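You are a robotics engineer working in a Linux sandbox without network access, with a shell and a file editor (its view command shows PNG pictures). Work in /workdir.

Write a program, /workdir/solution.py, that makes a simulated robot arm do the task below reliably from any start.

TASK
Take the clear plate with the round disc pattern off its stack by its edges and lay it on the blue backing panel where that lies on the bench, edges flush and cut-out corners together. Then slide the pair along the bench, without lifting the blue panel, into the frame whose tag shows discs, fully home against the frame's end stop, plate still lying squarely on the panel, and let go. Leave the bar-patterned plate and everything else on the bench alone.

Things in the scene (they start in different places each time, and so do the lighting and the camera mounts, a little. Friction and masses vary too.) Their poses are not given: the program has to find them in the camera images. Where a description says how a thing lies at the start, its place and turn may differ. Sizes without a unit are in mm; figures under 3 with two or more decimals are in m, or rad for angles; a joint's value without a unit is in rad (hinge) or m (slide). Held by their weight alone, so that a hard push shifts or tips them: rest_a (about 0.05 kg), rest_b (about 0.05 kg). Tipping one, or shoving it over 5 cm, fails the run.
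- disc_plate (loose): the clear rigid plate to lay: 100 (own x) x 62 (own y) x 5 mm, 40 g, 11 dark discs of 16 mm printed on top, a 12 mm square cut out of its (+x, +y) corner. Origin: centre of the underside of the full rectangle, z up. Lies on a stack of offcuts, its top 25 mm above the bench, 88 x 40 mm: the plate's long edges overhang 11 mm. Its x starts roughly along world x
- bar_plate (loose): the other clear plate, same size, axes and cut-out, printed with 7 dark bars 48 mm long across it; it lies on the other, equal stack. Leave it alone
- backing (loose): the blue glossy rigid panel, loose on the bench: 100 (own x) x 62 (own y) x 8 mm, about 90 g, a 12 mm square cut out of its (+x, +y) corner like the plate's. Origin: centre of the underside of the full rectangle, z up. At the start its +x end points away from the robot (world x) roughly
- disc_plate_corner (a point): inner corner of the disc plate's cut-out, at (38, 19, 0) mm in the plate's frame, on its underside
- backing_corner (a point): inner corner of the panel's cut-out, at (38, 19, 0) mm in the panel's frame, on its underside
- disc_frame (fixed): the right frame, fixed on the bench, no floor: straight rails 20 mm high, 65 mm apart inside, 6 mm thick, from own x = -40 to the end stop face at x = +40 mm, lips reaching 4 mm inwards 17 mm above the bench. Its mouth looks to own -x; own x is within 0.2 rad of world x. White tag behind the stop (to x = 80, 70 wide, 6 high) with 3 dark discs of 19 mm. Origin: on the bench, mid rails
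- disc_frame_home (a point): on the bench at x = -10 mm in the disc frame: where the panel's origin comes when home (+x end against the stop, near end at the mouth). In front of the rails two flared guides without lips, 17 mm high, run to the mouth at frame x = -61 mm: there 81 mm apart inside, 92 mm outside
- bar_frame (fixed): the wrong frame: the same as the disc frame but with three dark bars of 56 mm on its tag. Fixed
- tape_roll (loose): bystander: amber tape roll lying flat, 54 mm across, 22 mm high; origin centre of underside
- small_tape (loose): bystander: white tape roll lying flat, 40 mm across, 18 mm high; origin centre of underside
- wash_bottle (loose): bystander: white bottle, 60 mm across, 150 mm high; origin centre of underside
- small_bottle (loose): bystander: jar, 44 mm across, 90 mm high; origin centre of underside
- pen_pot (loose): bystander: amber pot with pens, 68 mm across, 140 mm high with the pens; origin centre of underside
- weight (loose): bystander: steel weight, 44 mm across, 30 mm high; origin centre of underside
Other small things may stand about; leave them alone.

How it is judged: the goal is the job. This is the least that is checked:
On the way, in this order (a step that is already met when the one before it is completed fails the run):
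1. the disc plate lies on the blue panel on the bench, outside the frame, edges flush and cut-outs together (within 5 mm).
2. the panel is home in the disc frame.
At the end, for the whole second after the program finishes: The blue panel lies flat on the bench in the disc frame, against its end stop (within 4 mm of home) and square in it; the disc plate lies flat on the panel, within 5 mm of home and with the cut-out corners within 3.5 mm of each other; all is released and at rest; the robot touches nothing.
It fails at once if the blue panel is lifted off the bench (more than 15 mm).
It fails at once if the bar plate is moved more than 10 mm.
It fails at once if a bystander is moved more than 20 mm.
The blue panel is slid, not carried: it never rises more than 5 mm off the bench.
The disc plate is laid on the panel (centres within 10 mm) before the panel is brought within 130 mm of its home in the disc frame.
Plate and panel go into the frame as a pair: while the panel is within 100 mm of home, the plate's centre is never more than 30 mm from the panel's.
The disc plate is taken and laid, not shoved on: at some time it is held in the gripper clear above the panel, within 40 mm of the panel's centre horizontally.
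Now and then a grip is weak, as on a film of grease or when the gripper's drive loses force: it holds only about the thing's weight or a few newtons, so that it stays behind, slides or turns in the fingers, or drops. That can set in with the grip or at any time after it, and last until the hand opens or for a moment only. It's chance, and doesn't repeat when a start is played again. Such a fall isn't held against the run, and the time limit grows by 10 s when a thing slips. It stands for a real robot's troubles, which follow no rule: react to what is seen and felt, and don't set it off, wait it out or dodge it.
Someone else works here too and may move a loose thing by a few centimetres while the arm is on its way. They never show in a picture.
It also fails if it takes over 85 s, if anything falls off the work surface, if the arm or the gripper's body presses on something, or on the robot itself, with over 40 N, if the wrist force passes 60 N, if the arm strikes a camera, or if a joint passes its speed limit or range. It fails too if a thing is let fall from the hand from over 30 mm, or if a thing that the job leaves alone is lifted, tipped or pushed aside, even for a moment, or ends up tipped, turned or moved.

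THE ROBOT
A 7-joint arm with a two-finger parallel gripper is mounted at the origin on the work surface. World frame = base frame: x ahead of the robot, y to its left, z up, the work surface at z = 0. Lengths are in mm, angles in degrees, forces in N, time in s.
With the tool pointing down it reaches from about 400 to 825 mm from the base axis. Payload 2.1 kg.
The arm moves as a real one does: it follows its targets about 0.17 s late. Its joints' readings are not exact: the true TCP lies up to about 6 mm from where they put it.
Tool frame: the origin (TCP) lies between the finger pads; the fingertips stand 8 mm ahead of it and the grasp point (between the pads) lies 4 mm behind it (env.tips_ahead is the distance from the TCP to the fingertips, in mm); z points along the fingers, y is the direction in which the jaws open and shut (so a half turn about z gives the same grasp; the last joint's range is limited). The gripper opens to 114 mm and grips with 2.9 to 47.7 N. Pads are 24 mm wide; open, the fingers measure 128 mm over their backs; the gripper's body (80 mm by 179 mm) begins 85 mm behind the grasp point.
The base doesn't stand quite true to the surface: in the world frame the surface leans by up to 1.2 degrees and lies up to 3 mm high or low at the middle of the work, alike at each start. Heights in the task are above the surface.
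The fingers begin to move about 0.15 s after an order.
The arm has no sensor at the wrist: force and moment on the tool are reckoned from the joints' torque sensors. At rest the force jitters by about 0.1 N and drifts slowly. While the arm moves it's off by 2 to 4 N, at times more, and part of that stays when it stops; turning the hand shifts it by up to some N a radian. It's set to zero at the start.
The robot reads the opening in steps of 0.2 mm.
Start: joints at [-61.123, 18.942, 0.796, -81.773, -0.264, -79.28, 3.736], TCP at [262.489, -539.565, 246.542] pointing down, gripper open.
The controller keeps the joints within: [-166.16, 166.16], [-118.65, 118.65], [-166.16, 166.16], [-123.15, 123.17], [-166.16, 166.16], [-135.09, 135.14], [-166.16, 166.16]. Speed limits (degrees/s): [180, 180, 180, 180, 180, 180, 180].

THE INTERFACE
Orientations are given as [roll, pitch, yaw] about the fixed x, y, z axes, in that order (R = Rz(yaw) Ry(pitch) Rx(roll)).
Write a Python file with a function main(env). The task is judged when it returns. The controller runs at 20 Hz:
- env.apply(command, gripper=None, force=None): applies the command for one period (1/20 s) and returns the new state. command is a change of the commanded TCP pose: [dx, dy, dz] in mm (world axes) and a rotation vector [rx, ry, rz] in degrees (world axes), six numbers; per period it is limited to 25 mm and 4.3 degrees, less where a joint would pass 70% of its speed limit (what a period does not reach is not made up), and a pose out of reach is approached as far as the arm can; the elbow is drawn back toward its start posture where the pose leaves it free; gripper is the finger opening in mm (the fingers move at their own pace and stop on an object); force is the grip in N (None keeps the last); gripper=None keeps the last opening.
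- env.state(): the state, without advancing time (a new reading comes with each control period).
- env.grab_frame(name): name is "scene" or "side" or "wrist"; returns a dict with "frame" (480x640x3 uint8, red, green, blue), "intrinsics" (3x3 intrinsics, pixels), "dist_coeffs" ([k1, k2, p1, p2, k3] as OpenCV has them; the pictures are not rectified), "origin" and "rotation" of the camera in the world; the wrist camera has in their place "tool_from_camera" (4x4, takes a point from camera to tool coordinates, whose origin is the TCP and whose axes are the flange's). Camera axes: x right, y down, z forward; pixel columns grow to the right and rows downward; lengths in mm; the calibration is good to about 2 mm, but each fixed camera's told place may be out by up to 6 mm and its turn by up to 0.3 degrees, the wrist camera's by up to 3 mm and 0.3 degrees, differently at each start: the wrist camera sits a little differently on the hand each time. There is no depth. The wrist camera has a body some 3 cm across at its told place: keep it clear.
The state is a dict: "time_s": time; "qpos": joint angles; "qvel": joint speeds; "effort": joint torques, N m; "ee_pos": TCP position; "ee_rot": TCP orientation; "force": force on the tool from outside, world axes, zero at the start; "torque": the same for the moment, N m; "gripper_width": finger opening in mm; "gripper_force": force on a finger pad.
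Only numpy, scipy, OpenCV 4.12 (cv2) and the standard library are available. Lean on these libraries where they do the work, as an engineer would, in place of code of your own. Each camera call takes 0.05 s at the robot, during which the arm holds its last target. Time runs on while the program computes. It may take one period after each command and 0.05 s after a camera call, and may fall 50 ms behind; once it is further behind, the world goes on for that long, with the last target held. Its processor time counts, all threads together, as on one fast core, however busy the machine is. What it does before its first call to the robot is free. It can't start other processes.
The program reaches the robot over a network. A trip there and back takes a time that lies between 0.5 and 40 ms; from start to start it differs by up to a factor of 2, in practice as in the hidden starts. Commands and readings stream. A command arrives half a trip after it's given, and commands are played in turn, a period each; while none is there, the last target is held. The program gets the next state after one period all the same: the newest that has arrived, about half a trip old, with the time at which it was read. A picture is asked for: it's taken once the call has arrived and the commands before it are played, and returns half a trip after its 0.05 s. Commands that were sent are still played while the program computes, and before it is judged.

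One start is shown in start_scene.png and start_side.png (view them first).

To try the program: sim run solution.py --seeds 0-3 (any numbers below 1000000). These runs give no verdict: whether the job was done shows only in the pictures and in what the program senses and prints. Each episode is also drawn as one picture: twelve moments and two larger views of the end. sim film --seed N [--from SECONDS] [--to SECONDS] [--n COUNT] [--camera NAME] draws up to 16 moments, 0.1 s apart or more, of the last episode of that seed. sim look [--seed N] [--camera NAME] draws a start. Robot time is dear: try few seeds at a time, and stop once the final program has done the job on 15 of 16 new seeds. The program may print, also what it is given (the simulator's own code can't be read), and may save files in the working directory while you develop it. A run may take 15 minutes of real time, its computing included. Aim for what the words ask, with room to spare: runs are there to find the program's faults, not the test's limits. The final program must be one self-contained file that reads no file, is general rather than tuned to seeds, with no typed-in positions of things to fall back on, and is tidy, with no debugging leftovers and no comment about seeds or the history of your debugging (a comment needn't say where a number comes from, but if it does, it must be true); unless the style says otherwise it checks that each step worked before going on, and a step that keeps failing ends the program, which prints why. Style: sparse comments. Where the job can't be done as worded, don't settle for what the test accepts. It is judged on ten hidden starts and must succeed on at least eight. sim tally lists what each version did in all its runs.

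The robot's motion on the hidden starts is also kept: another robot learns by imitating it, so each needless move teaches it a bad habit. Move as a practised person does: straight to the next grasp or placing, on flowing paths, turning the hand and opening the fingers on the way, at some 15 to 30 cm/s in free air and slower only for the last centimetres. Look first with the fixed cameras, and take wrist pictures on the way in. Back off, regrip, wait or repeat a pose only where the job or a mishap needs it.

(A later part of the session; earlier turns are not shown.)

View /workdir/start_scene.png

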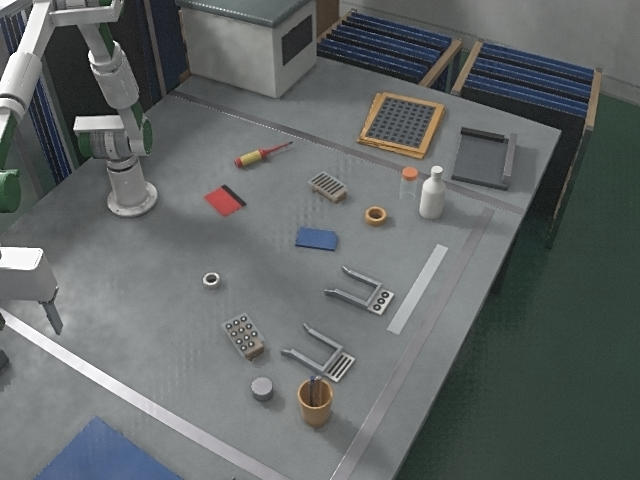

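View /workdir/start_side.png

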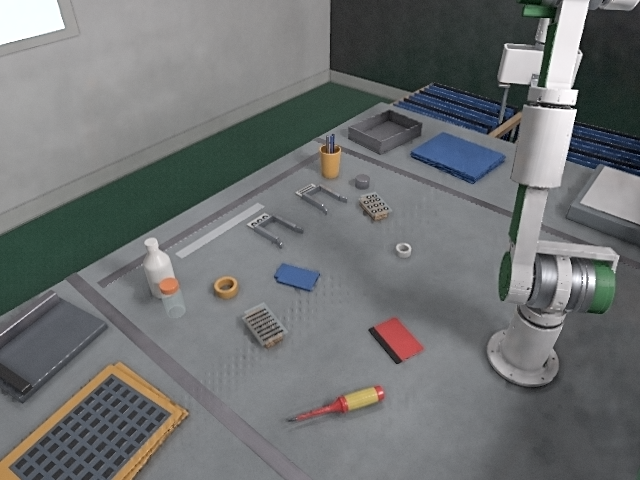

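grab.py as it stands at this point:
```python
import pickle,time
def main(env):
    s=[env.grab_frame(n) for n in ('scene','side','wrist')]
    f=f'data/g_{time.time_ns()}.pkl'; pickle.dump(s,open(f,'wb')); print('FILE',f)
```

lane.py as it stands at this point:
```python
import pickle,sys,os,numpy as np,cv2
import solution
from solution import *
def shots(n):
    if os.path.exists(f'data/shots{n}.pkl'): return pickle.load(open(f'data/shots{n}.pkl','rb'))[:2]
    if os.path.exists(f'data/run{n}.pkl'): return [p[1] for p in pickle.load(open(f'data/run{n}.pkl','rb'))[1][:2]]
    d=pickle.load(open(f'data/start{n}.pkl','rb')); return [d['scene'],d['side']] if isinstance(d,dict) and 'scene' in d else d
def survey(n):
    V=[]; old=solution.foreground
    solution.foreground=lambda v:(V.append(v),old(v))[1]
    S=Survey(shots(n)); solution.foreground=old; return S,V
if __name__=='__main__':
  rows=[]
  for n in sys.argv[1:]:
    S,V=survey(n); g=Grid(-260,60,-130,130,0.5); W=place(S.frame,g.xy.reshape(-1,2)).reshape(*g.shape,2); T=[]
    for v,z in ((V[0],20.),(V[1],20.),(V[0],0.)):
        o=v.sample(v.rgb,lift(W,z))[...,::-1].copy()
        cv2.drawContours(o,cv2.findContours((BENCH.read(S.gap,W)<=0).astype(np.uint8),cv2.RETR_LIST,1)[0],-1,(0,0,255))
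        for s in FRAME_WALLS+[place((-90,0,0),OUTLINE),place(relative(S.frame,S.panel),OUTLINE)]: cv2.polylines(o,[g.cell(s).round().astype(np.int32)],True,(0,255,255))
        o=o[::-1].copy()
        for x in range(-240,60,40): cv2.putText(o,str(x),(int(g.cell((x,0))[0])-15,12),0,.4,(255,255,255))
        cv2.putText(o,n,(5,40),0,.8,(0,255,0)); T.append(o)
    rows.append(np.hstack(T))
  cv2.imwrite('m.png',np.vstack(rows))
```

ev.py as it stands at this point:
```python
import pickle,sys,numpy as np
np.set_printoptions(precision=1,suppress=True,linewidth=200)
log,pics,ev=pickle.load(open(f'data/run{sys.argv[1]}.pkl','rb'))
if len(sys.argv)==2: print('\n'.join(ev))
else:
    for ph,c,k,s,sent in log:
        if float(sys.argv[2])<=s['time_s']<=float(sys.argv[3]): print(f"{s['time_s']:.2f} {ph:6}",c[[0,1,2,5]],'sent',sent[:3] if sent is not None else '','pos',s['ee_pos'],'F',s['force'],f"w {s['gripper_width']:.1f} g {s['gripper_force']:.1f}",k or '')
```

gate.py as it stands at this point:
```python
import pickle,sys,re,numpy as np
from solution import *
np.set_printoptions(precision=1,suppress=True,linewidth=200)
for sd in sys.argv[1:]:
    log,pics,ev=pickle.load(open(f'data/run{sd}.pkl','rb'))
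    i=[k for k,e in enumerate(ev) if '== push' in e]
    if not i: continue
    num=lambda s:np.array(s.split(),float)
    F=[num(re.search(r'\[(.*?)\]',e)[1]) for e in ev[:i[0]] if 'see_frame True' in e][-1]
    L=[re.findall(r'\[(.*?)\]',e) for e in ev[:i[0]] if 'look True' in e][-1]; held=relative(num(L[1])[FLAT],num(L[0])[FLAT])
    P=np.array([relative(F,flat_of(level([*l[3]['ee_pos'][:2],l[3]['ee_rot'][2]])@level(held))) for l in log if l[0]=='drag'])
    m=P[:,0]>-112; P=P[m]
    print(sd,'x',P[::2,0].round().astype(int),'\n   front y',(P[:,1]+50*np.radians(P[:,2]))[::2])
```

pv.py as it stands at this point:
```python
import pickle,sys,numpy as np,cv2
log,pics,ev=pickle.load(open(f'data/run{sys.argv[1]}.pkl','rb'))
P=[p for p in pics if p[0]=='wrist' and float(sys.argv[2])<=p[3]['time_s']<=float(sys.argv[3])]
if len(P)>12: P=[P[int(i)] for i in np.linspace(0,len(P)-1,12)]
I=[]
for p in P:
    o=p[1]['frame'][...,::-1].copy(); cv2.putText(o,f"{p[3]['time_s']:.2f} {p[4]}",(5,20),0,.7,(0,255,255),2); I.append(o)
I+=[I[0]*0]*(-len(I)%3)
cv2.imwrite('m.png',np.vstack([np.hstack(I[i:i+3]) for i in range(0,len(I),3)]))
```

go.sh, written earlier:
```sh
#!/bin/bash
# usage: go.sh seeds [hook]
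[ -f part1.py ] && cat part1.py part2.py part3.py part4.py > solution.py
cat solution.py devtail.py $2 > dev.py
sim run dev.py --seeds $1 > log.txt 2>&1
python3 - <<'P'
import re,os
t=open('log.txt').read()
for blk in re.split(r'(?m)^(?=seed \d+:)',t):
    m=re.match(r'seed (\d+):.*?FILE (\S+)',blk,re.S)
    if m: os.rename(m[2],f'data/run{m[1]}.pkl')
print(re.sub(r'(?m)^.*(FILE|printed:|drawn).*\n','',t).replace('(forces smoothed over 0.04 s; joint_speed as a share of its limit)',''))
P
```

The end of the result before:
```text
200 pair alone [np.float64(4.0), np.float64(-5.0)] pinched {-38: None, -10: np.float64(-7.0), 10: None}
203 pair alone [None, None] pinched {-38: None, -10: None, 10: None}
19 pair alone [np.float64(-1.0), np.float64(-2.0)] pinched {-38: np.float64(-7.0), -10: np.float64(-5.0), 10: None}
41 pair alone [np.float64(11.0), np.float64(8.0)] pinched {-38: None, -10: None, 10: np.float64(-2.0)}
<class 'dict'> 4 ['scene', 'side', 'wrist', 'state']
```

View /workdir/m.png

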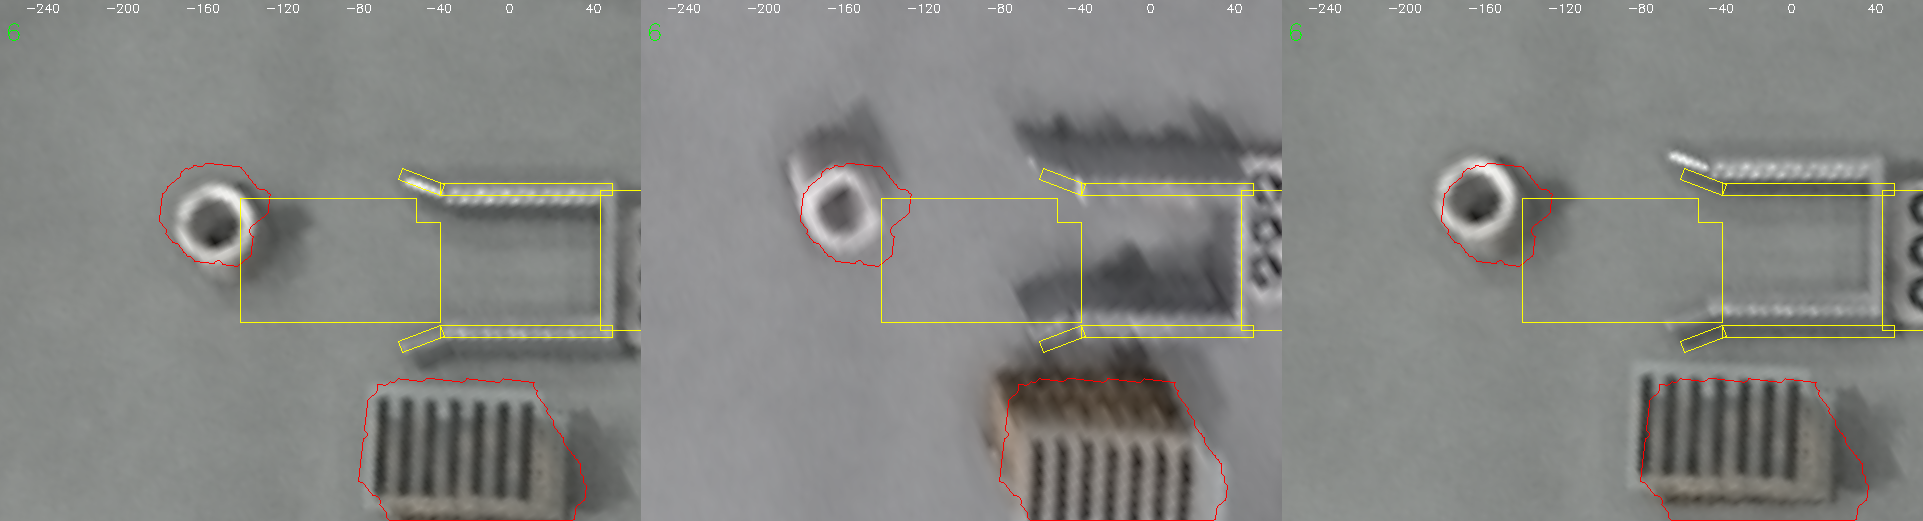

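```bash
cd /workdir && sim run solution.py --seeds 208-211 | sed 's/(forces smoothed.*limit)//' | grep -v drawn;  sim run solution.py --seeds 212-215 | sed 's/(forces smoothed.*limit)//' | grep -v drawn
```

```text
seed 208: ran (10.12 s, 0.72 s of it while the program computed)
  peaks : {'wrist_N': 7.62, 'joint_speed': 0.17}
  printed:
    stopped: there is no free way to slide the pair into the frame
seed 209: ran (14.96 s, 0.56 s of it while the program computed)
  peaks : {'wrist_N': 9.59, 'joint_speed': 0.36}
  printed:
    done: the pair is home in the disc frame
seed 210: ran (16.72 s, 0.53 s of it while the program computed)
  peaks : {'wrist_N': 9.18, 'joint_speed': 0.2}; upsets: ['backing was moved 23 mm at 4.8 s']
  printed:
    done: the pair is home in the disc frame
seed 211: ran (16.06 s, 0.37 s of it while the program computed)
  peaks : {'wrist_N': 9.04, 'joint_speed': 0.37}; upsets: ['backing was moved 22 mm at 2.6 s']
  printed:
    done: the pair is home in the disc frame
4 run
seed 212: ran (40.04 s, 0.62 s of it while the program computed)
  peaks : {'wrist_N': 19.19, 'joint_speed': 0.2}
  printed:
    stopped: the pair does not come to lie flush and home
seed 213: ran (15.57 s, 0.58 s of it while the program computed)
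  peaks : {'wrist_N': 9.36, 'joint_speed': 0.15}
  printed:
    done: the pair is home in the disc frame
seed 214: ran (16.72 s, 0.4 s of it while the program computed)
  peaks : {'wrist_N': 8.92, 'joint_speed': 0.18}; upsets: ['backing was moved 24 mm at 2.7 s']
  printed:
    done: the pair is home in the disc frame
seed 215: ran (16.38 s, 0.6 s of it while the program computed)
  peaks : {'wrist_N': 8.43, 'joint_speed': 0.24}; upsets: ['backing was moved 25 mm at 2.6 s']
  printed:
    done: the pair is home in the disc frame
4 run
```

```bash
cd /workdir && cp pics/film_*_212.png a.png; cat > grabs.sh <<'E'
sim run grab.py --seeds $1 > log.txt; python3 - <<'P'
import re,os
for m in re.finditer(r'seed (\d+): ran.*?FILE (\S+)',open('log.txt').read(),re.S): os.rename(m[2],f'data/shots{m[1]}.pkl')
P
E
sim film --seed 212 --from 8 --to 23 --n 16 --camera wrist; cp pics/part_*_212.png b.png; sh grabs.sh 208; python3 lane.py 208
```

View /workdir/a.png

View /workdir/b.png

View /workdir/m.png

```text
picture: /workdir/pics/part_1_212.png
```

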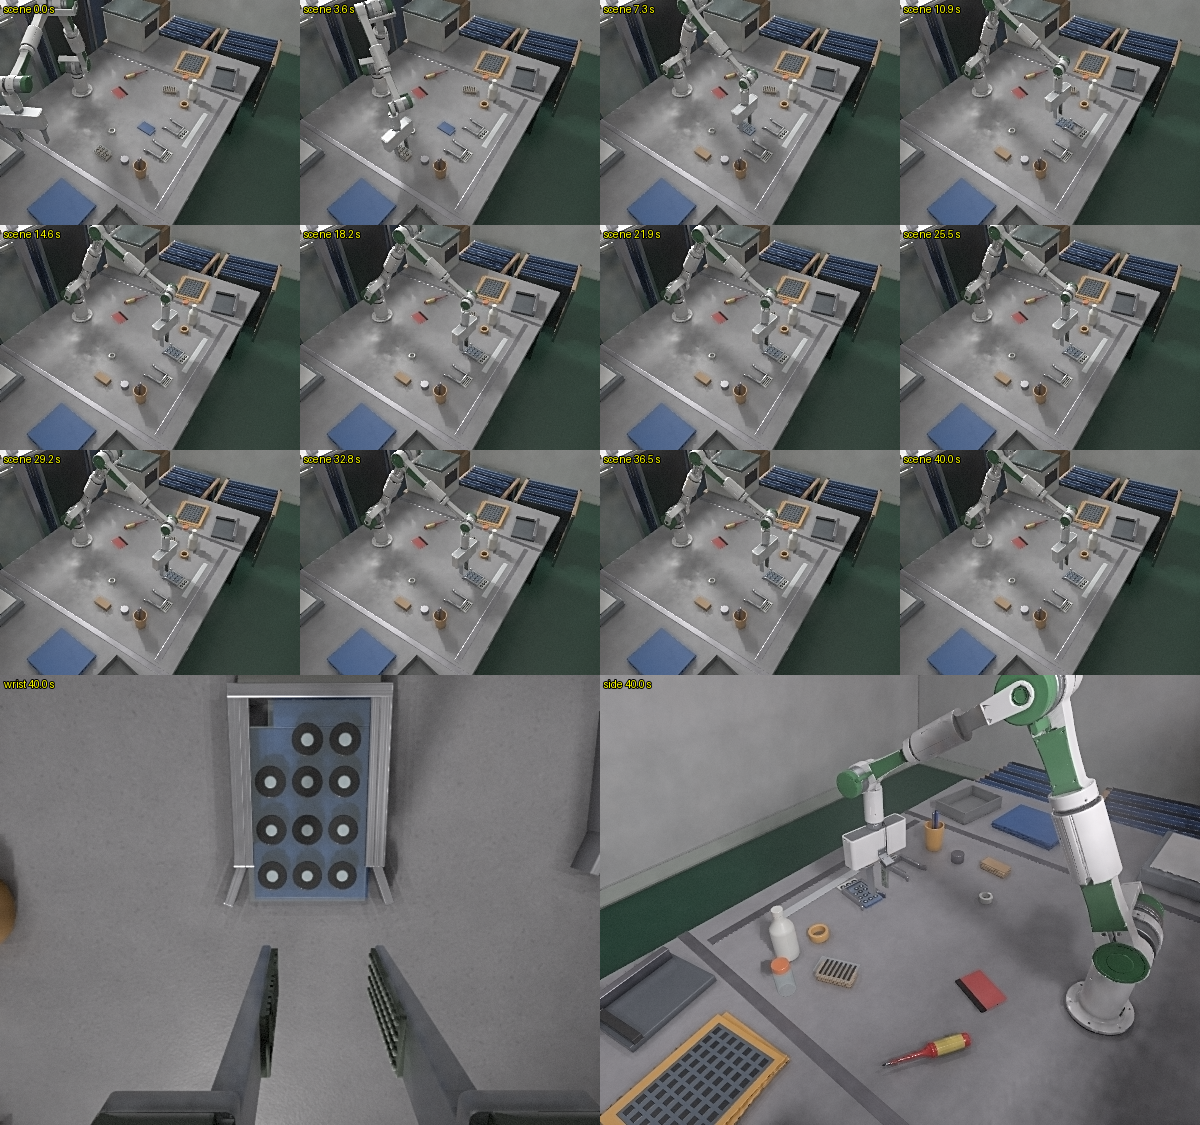

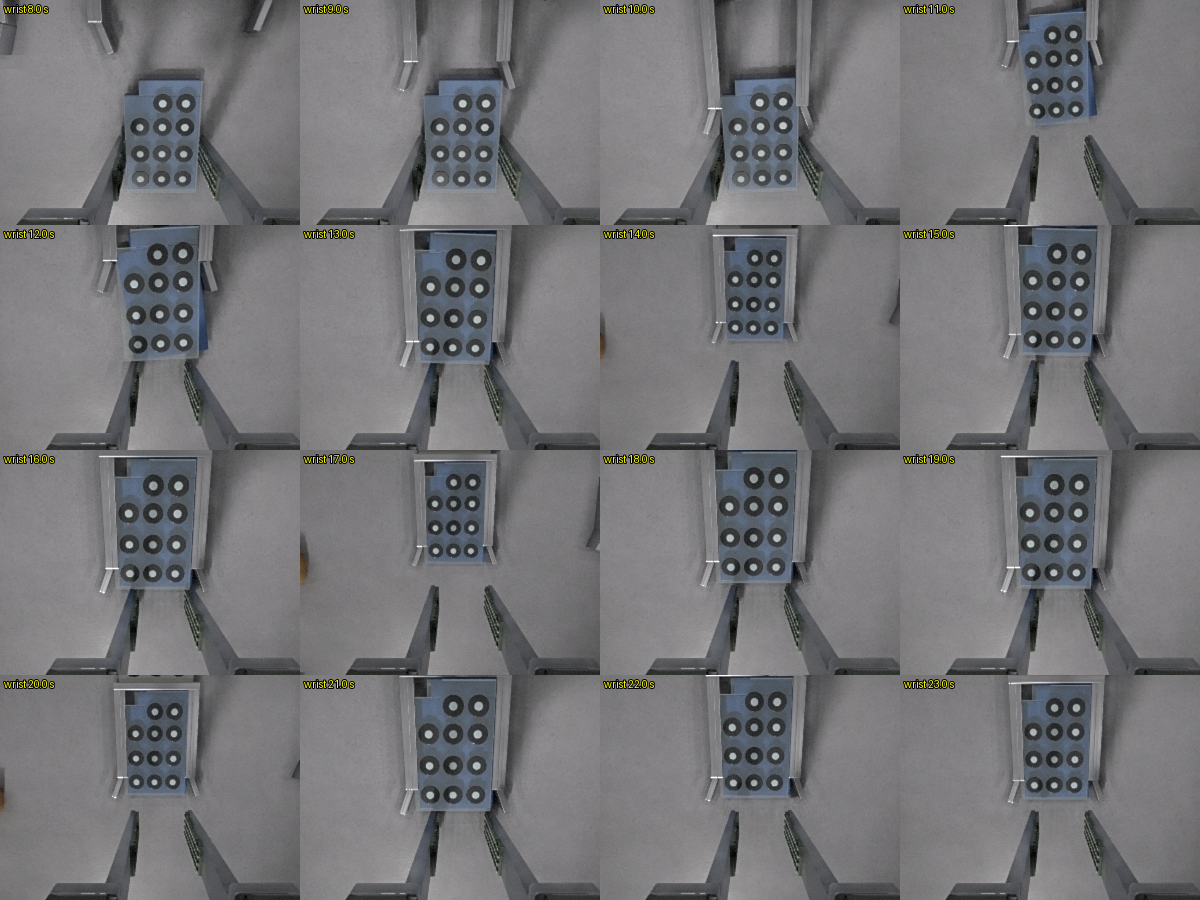

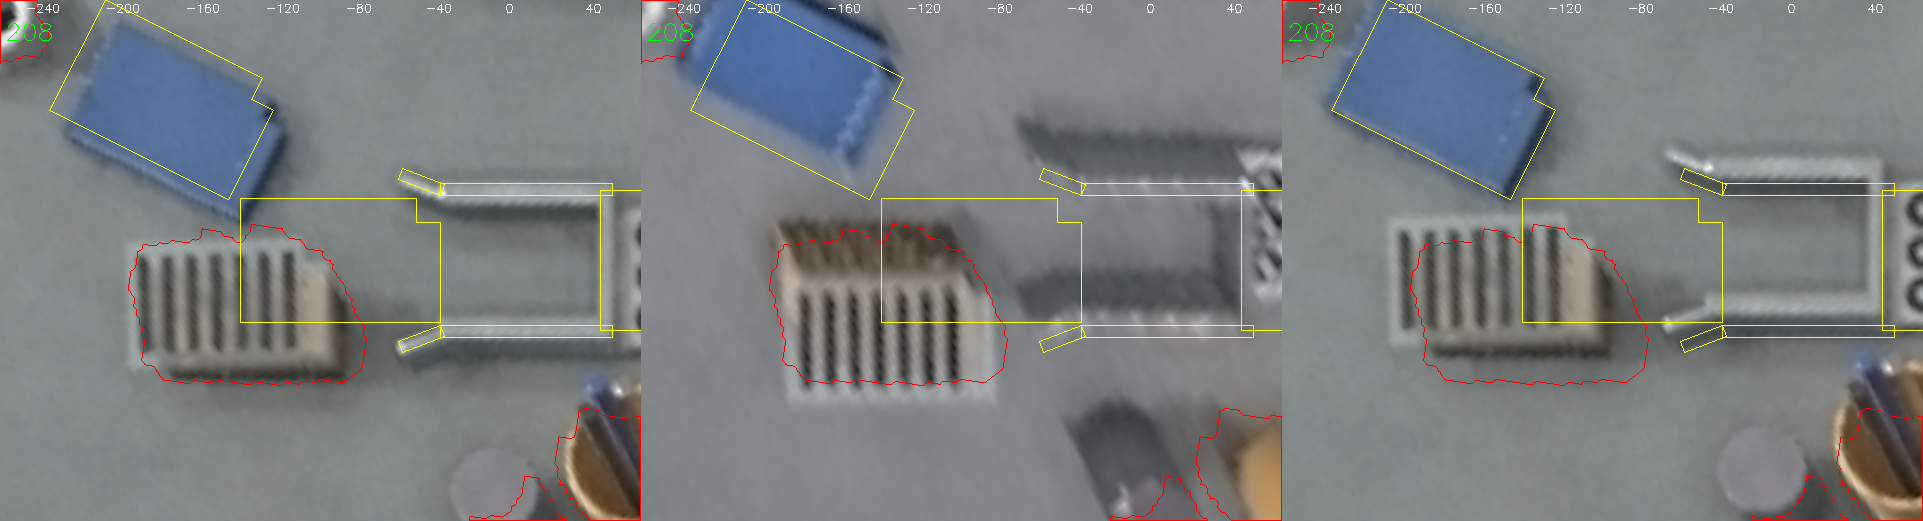

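```bash
cd /workdir && sim tally | tail -3; ./go.sh 212; python3 ev.py 212 | cut -c1-150 | sed -n '/== feel/,$p' | head -40; python3 gate.py 212; python3 ev.py 212 7.4 11.4; python3 pv.py 212 7 15
```

View /workdir/m.png

```text
version 23, dev.py: 3 runs, on seeds 112,120-121; peak wrist force 9 N, highest fall 0 mm, largest shift of a thing to be left alone 0 mm
version 24, solution.py as it stands: 16 runs, on seeds 200-215; peak wrist force 19 N, highest fall 4 mm, largest shift of a thing to be left alone 0 mm
version 25, grab.py: 3 runs, on seeds 200,203,208; peak wrist force 0 N, highest fall 0 mm, largest shift of a thing to be left alone 0 mm
seed 212: ran (40.28 s, 0.72 s of it while the program computed)
  peaks : {'wrist_N': 18.88, 'joint_speed': 0.2}
    stopped: the pair does not come to lie flush and home
    END t=38.8 panel [-10.3   4.2  -0.2] plate [-11.3   6.6   0. ] offs [array([-0.5, -9.7, -0. ]), array([-0. , -8.5, -0. ])] mount [2.2 1.8 0.4]
    tall room 155.0 push ['sp (0, 0) ']
1 run

5.91 == feel
6.53   look True [550.2 -50.6   5.9  -0.1   0.7  -7.6] hand [548.5 -50.7  15.5  -0.   -0.   -7.6]
6.53   see_panel True [550.7 -50.3  -7.5] z -2.2 misfit 0.5 inframe [-124.7 -103.5    0.8]
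6.53   see_frame False 
6.53 == slide
6.53 == pinch
7.17 == grip
7.47 == drag
7.84   look True [549.9 -45.7   5.9  -0.    0.7  -7.9] hand [540.3 -44.6   9.5  -0.    0.   -7.8]
7.84   see_panel True [550.4 -45.7  -7.6] z -1.9 misfit 0.6 inframe [-125.7  -98.9    0.7]
7.84   see_frame False 
8.16   look True [552.  -17.4   5.8  -0.1   0.6  -8.5] hand [542.3 -16.3   9.3  -0.    0.1  -8.4]
8.16   see_panel True [552.3 -17.5  -8.2] z -2.1 misfit 0.5 inframe [-127.8  -70.7    0.1]
8.16   see_frame True [692.2  26.4  -8.2] prior [689.   34.2  -8.3]
8.63   look True [565.8  26.5   5.9  -0.2   0.6  -8.9] hand [556.1  27.7   9.3  -0.    0.   -8.8]
8.63   see_panel True [566.1  26.4  -8.6] z -2.2 misfit 0.5 inframe [-124.8  -17.9   -0.4]
8.63   see_frame False 
9.10   look True [590.   41.9   6.   -0.3   0.5  -8.7] hand [580.3  43.1   9.5   0.   -0.   -8.6]
9.10   see_panel True [590.3  41.9  -8.4] z -1.9 misfit 0.5 inframe [-103.1    0.9   -0.2]
9.10   see_frame False 
9.92   look True [619.3  42.3   6.5   0.3   0.5  -9.9] hand [609.6  43.6   9.9   0.4   0.1  -9.9]
9.92   see_panel True [619.6  42.3  -9.6] z -1.5 misfit 0.5 inframe [-74.1   5.4  -1.4]
9.92   see_frame False 
9.92 == push
12.77 == feel
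14.03   look True [681.6  34.3   6.8   0.    0.3  -9.6] hand [613.6  37.8  60.7   0.1  -0.2  -8.4]
14.03   see_panel True [682.6  32.1  -7.9] z 0.1 misfit 3.7 inframe [-10.3   4.4   0.3]
14.03   see_frame False 
14.03 == push
15.33 == feel
16.75   look True [682.   34.8   6.9  -0.3   0.3  -8.4] hand [614.3  37.9  61.    0.1  -0.2  -8.3]
16.75   see_panel True [682.1  32.1  -8.1] z -0.3 misfit 3.0 inframe [-10.8   4.3   0.1]
16.75   see_frame False 
16.75 == push
18.05 == feel
19.47   look True [682.   34.9   6.9  -0.1   0.2  -8.4] hand [613.9  37.9  61.1   0.   -0.2  -8.3]
19.47   see_panel True [683.   32.1  -8.2] z 1.3 misfit 3.1 inframe [-9.8  4.4  0. ]
19.47   see_frame False 
19.47 == push
20.77 == feel
212 x [-110 -104  -98  -93  -90  -89  -83  -80  -76] 
   front y [-0.7  0.5  1.   2.7  3.6  3.6  4.   3.9  3.9]
7.42 grip   [0. 0. 0. 0.] sent [540.7 -49.    9.8] pos [540.8 -49.    9.4] F [-2.2  0.9  0.6] w 63.6 g 0.0 
7.47 grip   [0. 0. 0. 0.] sent [540.7 -49.    9.8] pos [540.8 -49.1   9.4] F [-2.   0.6 -0.1] w 61.8 g 12.0 
7.53 drag   [ 0.1  0.8  0.  -0. ] sent [540.7 -49.    9.8] pos [540.6 -49.    9.4] F [-2.3  0.6 -0.7] w 61.8 g 12.0 
7.58 drag   [ 0.1  1.  -0.1 -0. ] sent [540.8 -48.2   9.8] pos [540.5 -48.9   9.4] F [-2.1  0.1 -1. ] w 61.8 g 12.0 
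7.62 drag   [ 0.2  1.9 -0.1 -0. ] sent [540.9 -47.2   9.7] pos [540.3 -48.7   9.4] F [-2.   0.6 -1.6] w 61.8 g 12.0 
7.67 drag   [ 0.3  2.9 -0.1 -0. ] sent [541.1 -45.3   9.7] pos [540.2 -48.2   9.4] F [-2.4  0.1 -1.5] w 61.8 g 12.0 
7.72 drag   [ 0.3  3.7 -0.1 -0.1] sent [541.3 -42.4   9.6] pos [540.2 -47.1   9.5] F [-3.1 -0.3 -1.2] w 61.8 g 12.0 
7.78 drag   [ 0.4  4.5 -0.1 -0.1] sent [541.7 -38.7   9.5] pos [540.2 -45.4   9.5] F [-2.5 -0.6 -1. ] w 61.8 g 12.0 
7.89 drag   [ 1.3 13.7 -0.1 -0.2] sent [542.1 -34.2   9.4] pos [540.7 -38.5   9.5] F [-2.9  0.3 -2.2] w 61.8 g 12.0 
7.94 drag   [ 0.6  6.3 -0.1 -0.1] sent [543.4 -20.5   9.4] pos [540.8 -35.4   9.5] F [-2.9 -0.1 -1.9] w 61.8 g 12.0 
7.99 drag   [ 0.6  5.8 -0.1 -0.1] sent [544.  -14.2   9.3] pos [540.9 -31.5   9.4] F [-3.8 -1.8 -1. ] w 61.8 g 12.0 
8.04 drag   [ 0.6  5.6 -0.1 -0.1] sent [544.6  -8.4   9.2] pos [541.  -25.6   9.4] F [-3.1 -0.5 -0.2] w 61.8 g 12.0 
8.09 drag   [ 0.7  5.7 -0.  -0.1] sent [545.2  -2.8   9.2] pos [541.8 -18.2   9.3] F [-4.   1.3 -0.6] w 61.8 g 12.0 
8.21 drag   [ 3.2  9.7 -0.  -0.2] sent [545.9   2.9   9.1] pos [545.   -2.9   9.4] F [-3.4  0.9 -0.7] w 61.8 g 12.0 
8.26 drag   [ 2.2  2.6 -0.1 -0. ] sent [549.1  12.6   9.1] pos [545.6   0.5   9.3] F [-3.6 -0.3 -0.8] w 61.8 g 12.0 
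8.31 drag   [ 1.7  4.2 -0.1 -0. ] sent [551.3  15.2   9. ] pos [545.8   3.6   9.3] F [-4.1  0.2  0.5] w 61.8 g 12.0 
8.36 drag   [ 1.4  5.4 -0.  -0. ] sent [553.   19.4   9. ] pos [546.9   6.5   9.4] F [-5.1  0.3  1.4] w 61.8 g 12.0 
8.41 drag   [ 1.6  5.  -0.   0. ] sent [554.4  24.8   8.9] pos [549.3  11.    9.4] F [-4.  -0.7  0.8] w 61.8 g 12.0 
8.46 drag   [ 1.9  4.  -0.   0.1] sent [556.   29.8   8.9] pos [551.4  16.3   9.4] F [-3.8 -0.5 -0.2] w 61.8 g 12.0 
8.51 drag   [ 2.2  3.2 -0.   0.1] sent [557.9  33.8   8.9] pos [553.2  21.2   9.4] F [-4.3 -0.4  0.7] w 61.8 g 12.0 
8.56 drag   [ 2.4  2.6 -0.   0.1] sent [560.1  37.1   8.9] pos [555.1  25.8   9.3] F [-3.6  0.1  1.8] w 61.8 g 12.0 
8.68 drag   [6.3 3.4 0.  0.2] sent [562.5  39.7   8.9] pos [560.   35.2   9.4] F [-3.1 -0.   1.8] w 61.8 g 12.0 
8.73 drag   [3.1 0.2 0.  0. ] sent [568.8  43.1   8.9] pos [561.3  37.4   9.4] F [-4.8 -1.   2.7] w 61.8 g 12.0 
8.78 drag   [ 3.3 -0.4  0.   0. ] sent [571.9  43.3   8.9] pos [563.9  39.1   9.4] F [-5.  -0.4  3.6] w 61.8 g 12.0 
8.83 drag   [ 3.2 -0.5  0.1  0. ] sent [575.2  42.9   8.9] pos [567.1  40.7   9.4] F [-5.5 -0.3  3. ] w 61.8 g 12.0 
8.88 drag   [ 2.7 -0.4  0.   0. ] sent [578.5  42.5   9. ] pos [570.2  41.8   9.4] F [-6.   0.5  3.9] w 61.8 g 12.0 
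8.93 drag   [ 2.4  0.4  0.1 -0.8] sent [581.2  42.1   9. ] pos [573.6  42.5   9.5] F [-6.1  1.4  4.3] w 61.8 g 12.0 
8.98 drag   [ 2.1 -0.5  0.1 -0.5] sent [583.5  42.5   9.1] pos [576.6  42.9   9.5] F [-4.8  0.4  3.8] w 61.8 g 12.0 
9.03 drag   [ 2.  -0.7  0.1 -0.2] sent [585.6  42.    9.1] pos [579.5  43.1   9.5] F [-5.3 -0.3  5.5] w 61.8 g 12.0 
9.15 drag   [ 4.8 -1.1  0.1 -0.3] sent [587.6  41.3   9.2] pos [584.9  43.3   9.5] F [-5.4  1.   5. ] w 61.8 g 12.0 
9.20 drag   [ 2.  -0.9  0.1 -0.4] sent [592.4  40.2   9.3] pos [585.9  43.5   9.5] F [-6.4  1.3  5.1] w 61.8 g 12.0 
9.25 drag   [ 2.  -0.7  0.1 -0.2] sent [594.4  39.3   9.4] pos [588.2  44.    9.6] F [-5.8  0.6  4.7] w 61.8 g 12.0 
9.30 drag   [ 1.1 -0.7  0.1 -0.1] sent [596.4  38.6   9.5] pos [590.7  44.8   9.6] F [-5.3  0.8  5.1] w 61.8 g 12.0 
9.35 drag   [ 0.7 -0.8  0.1 -0. ] sent [597.6  37.9   9.6] pos [592.5  45.2   9.6] F [-6.3  1.8  5.8] w 61.8 g 12.0 
9.40 drag   [ 1.3 -0.7  0.1 -0. ] sent [598.2  37.1   9.7] pos [594.2  45.2   9.7] F [-6.1  1.8  4.6] w 61.8 g 12.0 
9.45 drag   [ 1.7 -0.6  0.1 -0. ] sent [599.6  36.4   9.8] pos [594.3  45.2   9.6] F [-8.8  2.6  7.2] w 61.8 g 12.0 
9.50 drag   [ 1.9 -0.4  0.1 -0. ] sent [601.3  35.8   9.9] pos [594.6  45.3   9.6] F [-10.6   3.2   7.8] w 61.8 g 12.0 
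9.55 drag   [ 2.  -0.4  0.2  0. ] sent [603.2  35.4  10. ] pos [599.1  44.8   9.7] F [-4.   2.3  4. ] w 61.8 g 12.0 
9.60 drag   [ 2.  -0.4  0.1  0. ] sent [605.1  35.   10.2] pos [601.2  44.6   9.7] F [-3.7  4.5  3. ] w 61.8 g 12.0 
9.65 drag   [ 2.  -0.4  0.   0. ] sent [607.2  34.6  10.2] pos [601.7  44.6   9.7] F [-6.5  5.5  4.6] w 61.8 g 12.0 
9.70 drag   [ 1.8 -0.3  0.1  0. ] sent [609.2  34.2  10.3] pos [603.9  44.3   9.8] F [-5.3  5.8  4.1] w 61.8 g 12.0 
9.75 drag   [ 0.9 -0.2  0.1  0. ] sent [611.   33.9  10.3] pos [605.8  44.1   9.8] F [-6.2  6.7  4.3] w 61.8 g 12.0 
9.80 drag   [ 0.7 -0.1  0.1  0. ] sent [611.9  33.7  10.4] pos [607.7  43.8   9.8] F [-5.5  7.1  3.4] w 61.8 g 12.0 
9.85        [ 0.  0.  0. -0.] sent [612.7  33.6  10.5] pos [609.3  43.6   9.9] F [-5.5  7.1  3.2] w 61.8 g 12.0 {'gripper': 76.0, 'force': None}
9.97 push   [ 0.   0.   0.2 -0. ] sent [612.7  33.6  10.5] pos [611.4  43.3   9.9] F [-5.8  6.9  3.3] w 61.8 g 12.0 {'gripper': 40.0, 'force': None}
10.02 push   [ 0.   0.   1.1 -0. ] sent [612.7  33.6  10.6] pos [612.6  40.2   9.5] F [-4.3  2.7 -0.3] w 64.9 g 0.7 
10.07 push   [ 0.   0.   2.6 -0. ] sent [612.7  33.6  11.7] pos [612.8  36.3   9.6] F [-3.8  1.7 -0.1] w 70.2 g 0.1 
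10.12 push   [ 0.   0.   4.2 -0. ] sent [612.7  33.6  14.3] pos [612.2  34.3   9.9] F [-3.5  3.7 -0.6] w 72.4 g 1.3 
10.17 push   [ 0.   0.   5.3 -0. ] sent [612.7  33.6  18.5] pos [610.3  33.9  10.1] F [-3.6  1.5 -1.2] w 69.0 g 1.9 
10.22 push   [-0.   0.   5.6  0. ] sent [612.7  33.6  23.7] pos [611.   34.1  11.2] F [-3.1  2.4 -2.7] w 67.9 g 11.1 
10.27 push   [-0.1  0.   4.9  0. ] sent [612.7  33.6  29.3] pos [611.4  34.1  14.2] F [-2.6  2.8 -2.9] w 67.9 g 11.0 
10.32 push   [-0.7  0.1  3.5  0. ] sent [612.5  33.6  34.2] pos [611.5  34.   18.1] F [-2.   4.7 -9.6] w 67.9 g 11.3 
10.37 push   [-1.7  0.4  1.9  0.1] sent [611.9  33.8  37.8] pos [610.8  34.4  21.6] F [ -1.3   4.9 -10.1] w 67.3 g 11.5 
10.42 push   [-3.   0.6  0.6  0.1] sent [610.2  34.1  39.7] pos [610.   34.8  25.2] F [ -2.    4.3 -16. ] w 66.7 g 11.5 
10.47 push   [-4.3  0.9  0.   0.2] sent [607.2  34.8  40.3] pos [609.1  34.8  27.8] F [ -1.6   3.5 -20.3] w 66.5 g 11.7 
10.52 push   [-5.6  1.2  0.   0.2] sent [602.9  35.7  40.4] pos [608.3  34.6  32.1] F [-3.5  2.6 -8. ] w 63.0 g 10.4 
10.57 push   [-6.6  1.4  0.   0.3] sent [597.2  36.9  40.4] pos [607.6  32.6  38.3] F [-2.9  0.3 -1. ] w 52.8 g 0.0 
10.62 push   [-7.2  1.5  0.   0.3] sent [590.6  38.3  40.4] pos [608.3  30.9  42.9] F [-3.1  0.3 -1. ] w 44.5 g 0.0 
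10.67 push   [-7.2  1.5  0.   0.3] sent [583.5  39.9  40.4] pos [603.7  29.4  44.6] F [-2.1  0.1 -0.8] w 41.6 g 0.0 
10.72 push   [-6.7  1.4  0.   0.3] sent [576.3  41.4  40.4] pos [596.5  30.5  44.7] F [-2.5  0.1 -0.9] w 40.6 g 0.0 
10.77 push   [-5.8  1.2 -0.   0.2] sent [569.5  42.8  40.4] pos [589.4  33.9  44.4] F [-2.4 -0.7 -1.9] w 40.2 g 0.0 
10.82 push   [-4.6  1.  -0.3  0.2] sent [563.7  44.1  40.3] pos [582.9  36.9  44.5] F [-1.2  0.8 -0.5] w 40.0 g 0.0 
10.87 push   [-3.2  0.7 -0.9  0.1] sent [559.2  45.1  40.1] pos [576.5  39.7  44.6] F [-2.4  2.1  0.7] w 40.0 g 0.0 
10.92 push   [-1.9  0.4 -1.8  0.1] sent [556.   45.7  39.2] pos [570.5  41.1  44.5] F [-2.4  0.3 -0.2] w 40.0 g 0.0 
10.97 push   [-0.8  0.2 -2.7  0. ] sent [554.1  46.1  37.4] pos [564.7  41.9  43.7] F [-3.8  1.2  0. ] w 40.0 g 0.0 
11.02 push   [-0.2  0.  -3.6  0. ] sent [553.3  46.3  34.6] pos [560.9  43.1  42. ] F [-2.8  1.7  0.5] w 40.0 g 0.0 
11.07 push   [-0.   0.  -4.1  0. ] sent [553.2  46.3  31.1] pos [558.3  44.1  39.7] F [-3.4  0.2  0.6] w 40.0 g 0.0 
11.12 push   [ 0.   0.  -4.3  0. ] sent [553.2  46.3  27. ] pos [556.4  44.8  37.2] F [-3.8  0.3 -0.7] w 40.0 g 0.0 
11.17 push   [ 0.  0. -4.  0.] sent [553.2  46.3  22.7] pos [555.8  45.3  34.9] F [-3.3  0.5 -0.2] w 40.0 g 0.0 
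11.22 push   [ 0.   0.  -3.4  0. ] sent [553.2  46.3  18.7] pos [555.7  45.6  31.3] F [-3.   0.8  0.3] w 40.0 g 0.0 
11.27 push   [ 0.   0.  -2.5  0. ] sent [553.2  46.3  15.3] pos [555.4  45.9  27.2] F [-2.8  0.7 -0.4] w 40.0 g 0.0 
11.32 push   [ 0.   0.  -1.6  0. ] sent [553.2  46.3  12.8] pos [554.9  46.1  23.1] F [-3.1  0.2  0.4] w 40.0 g 0.0 
11.37 push   [ 0.   0.  -0.7  0. ] sent [553.2  46.3  11.3] pos [554.4  46.2  19.4] F [-3.6  0.8 -0.8] w 40.0 g 0.0
```

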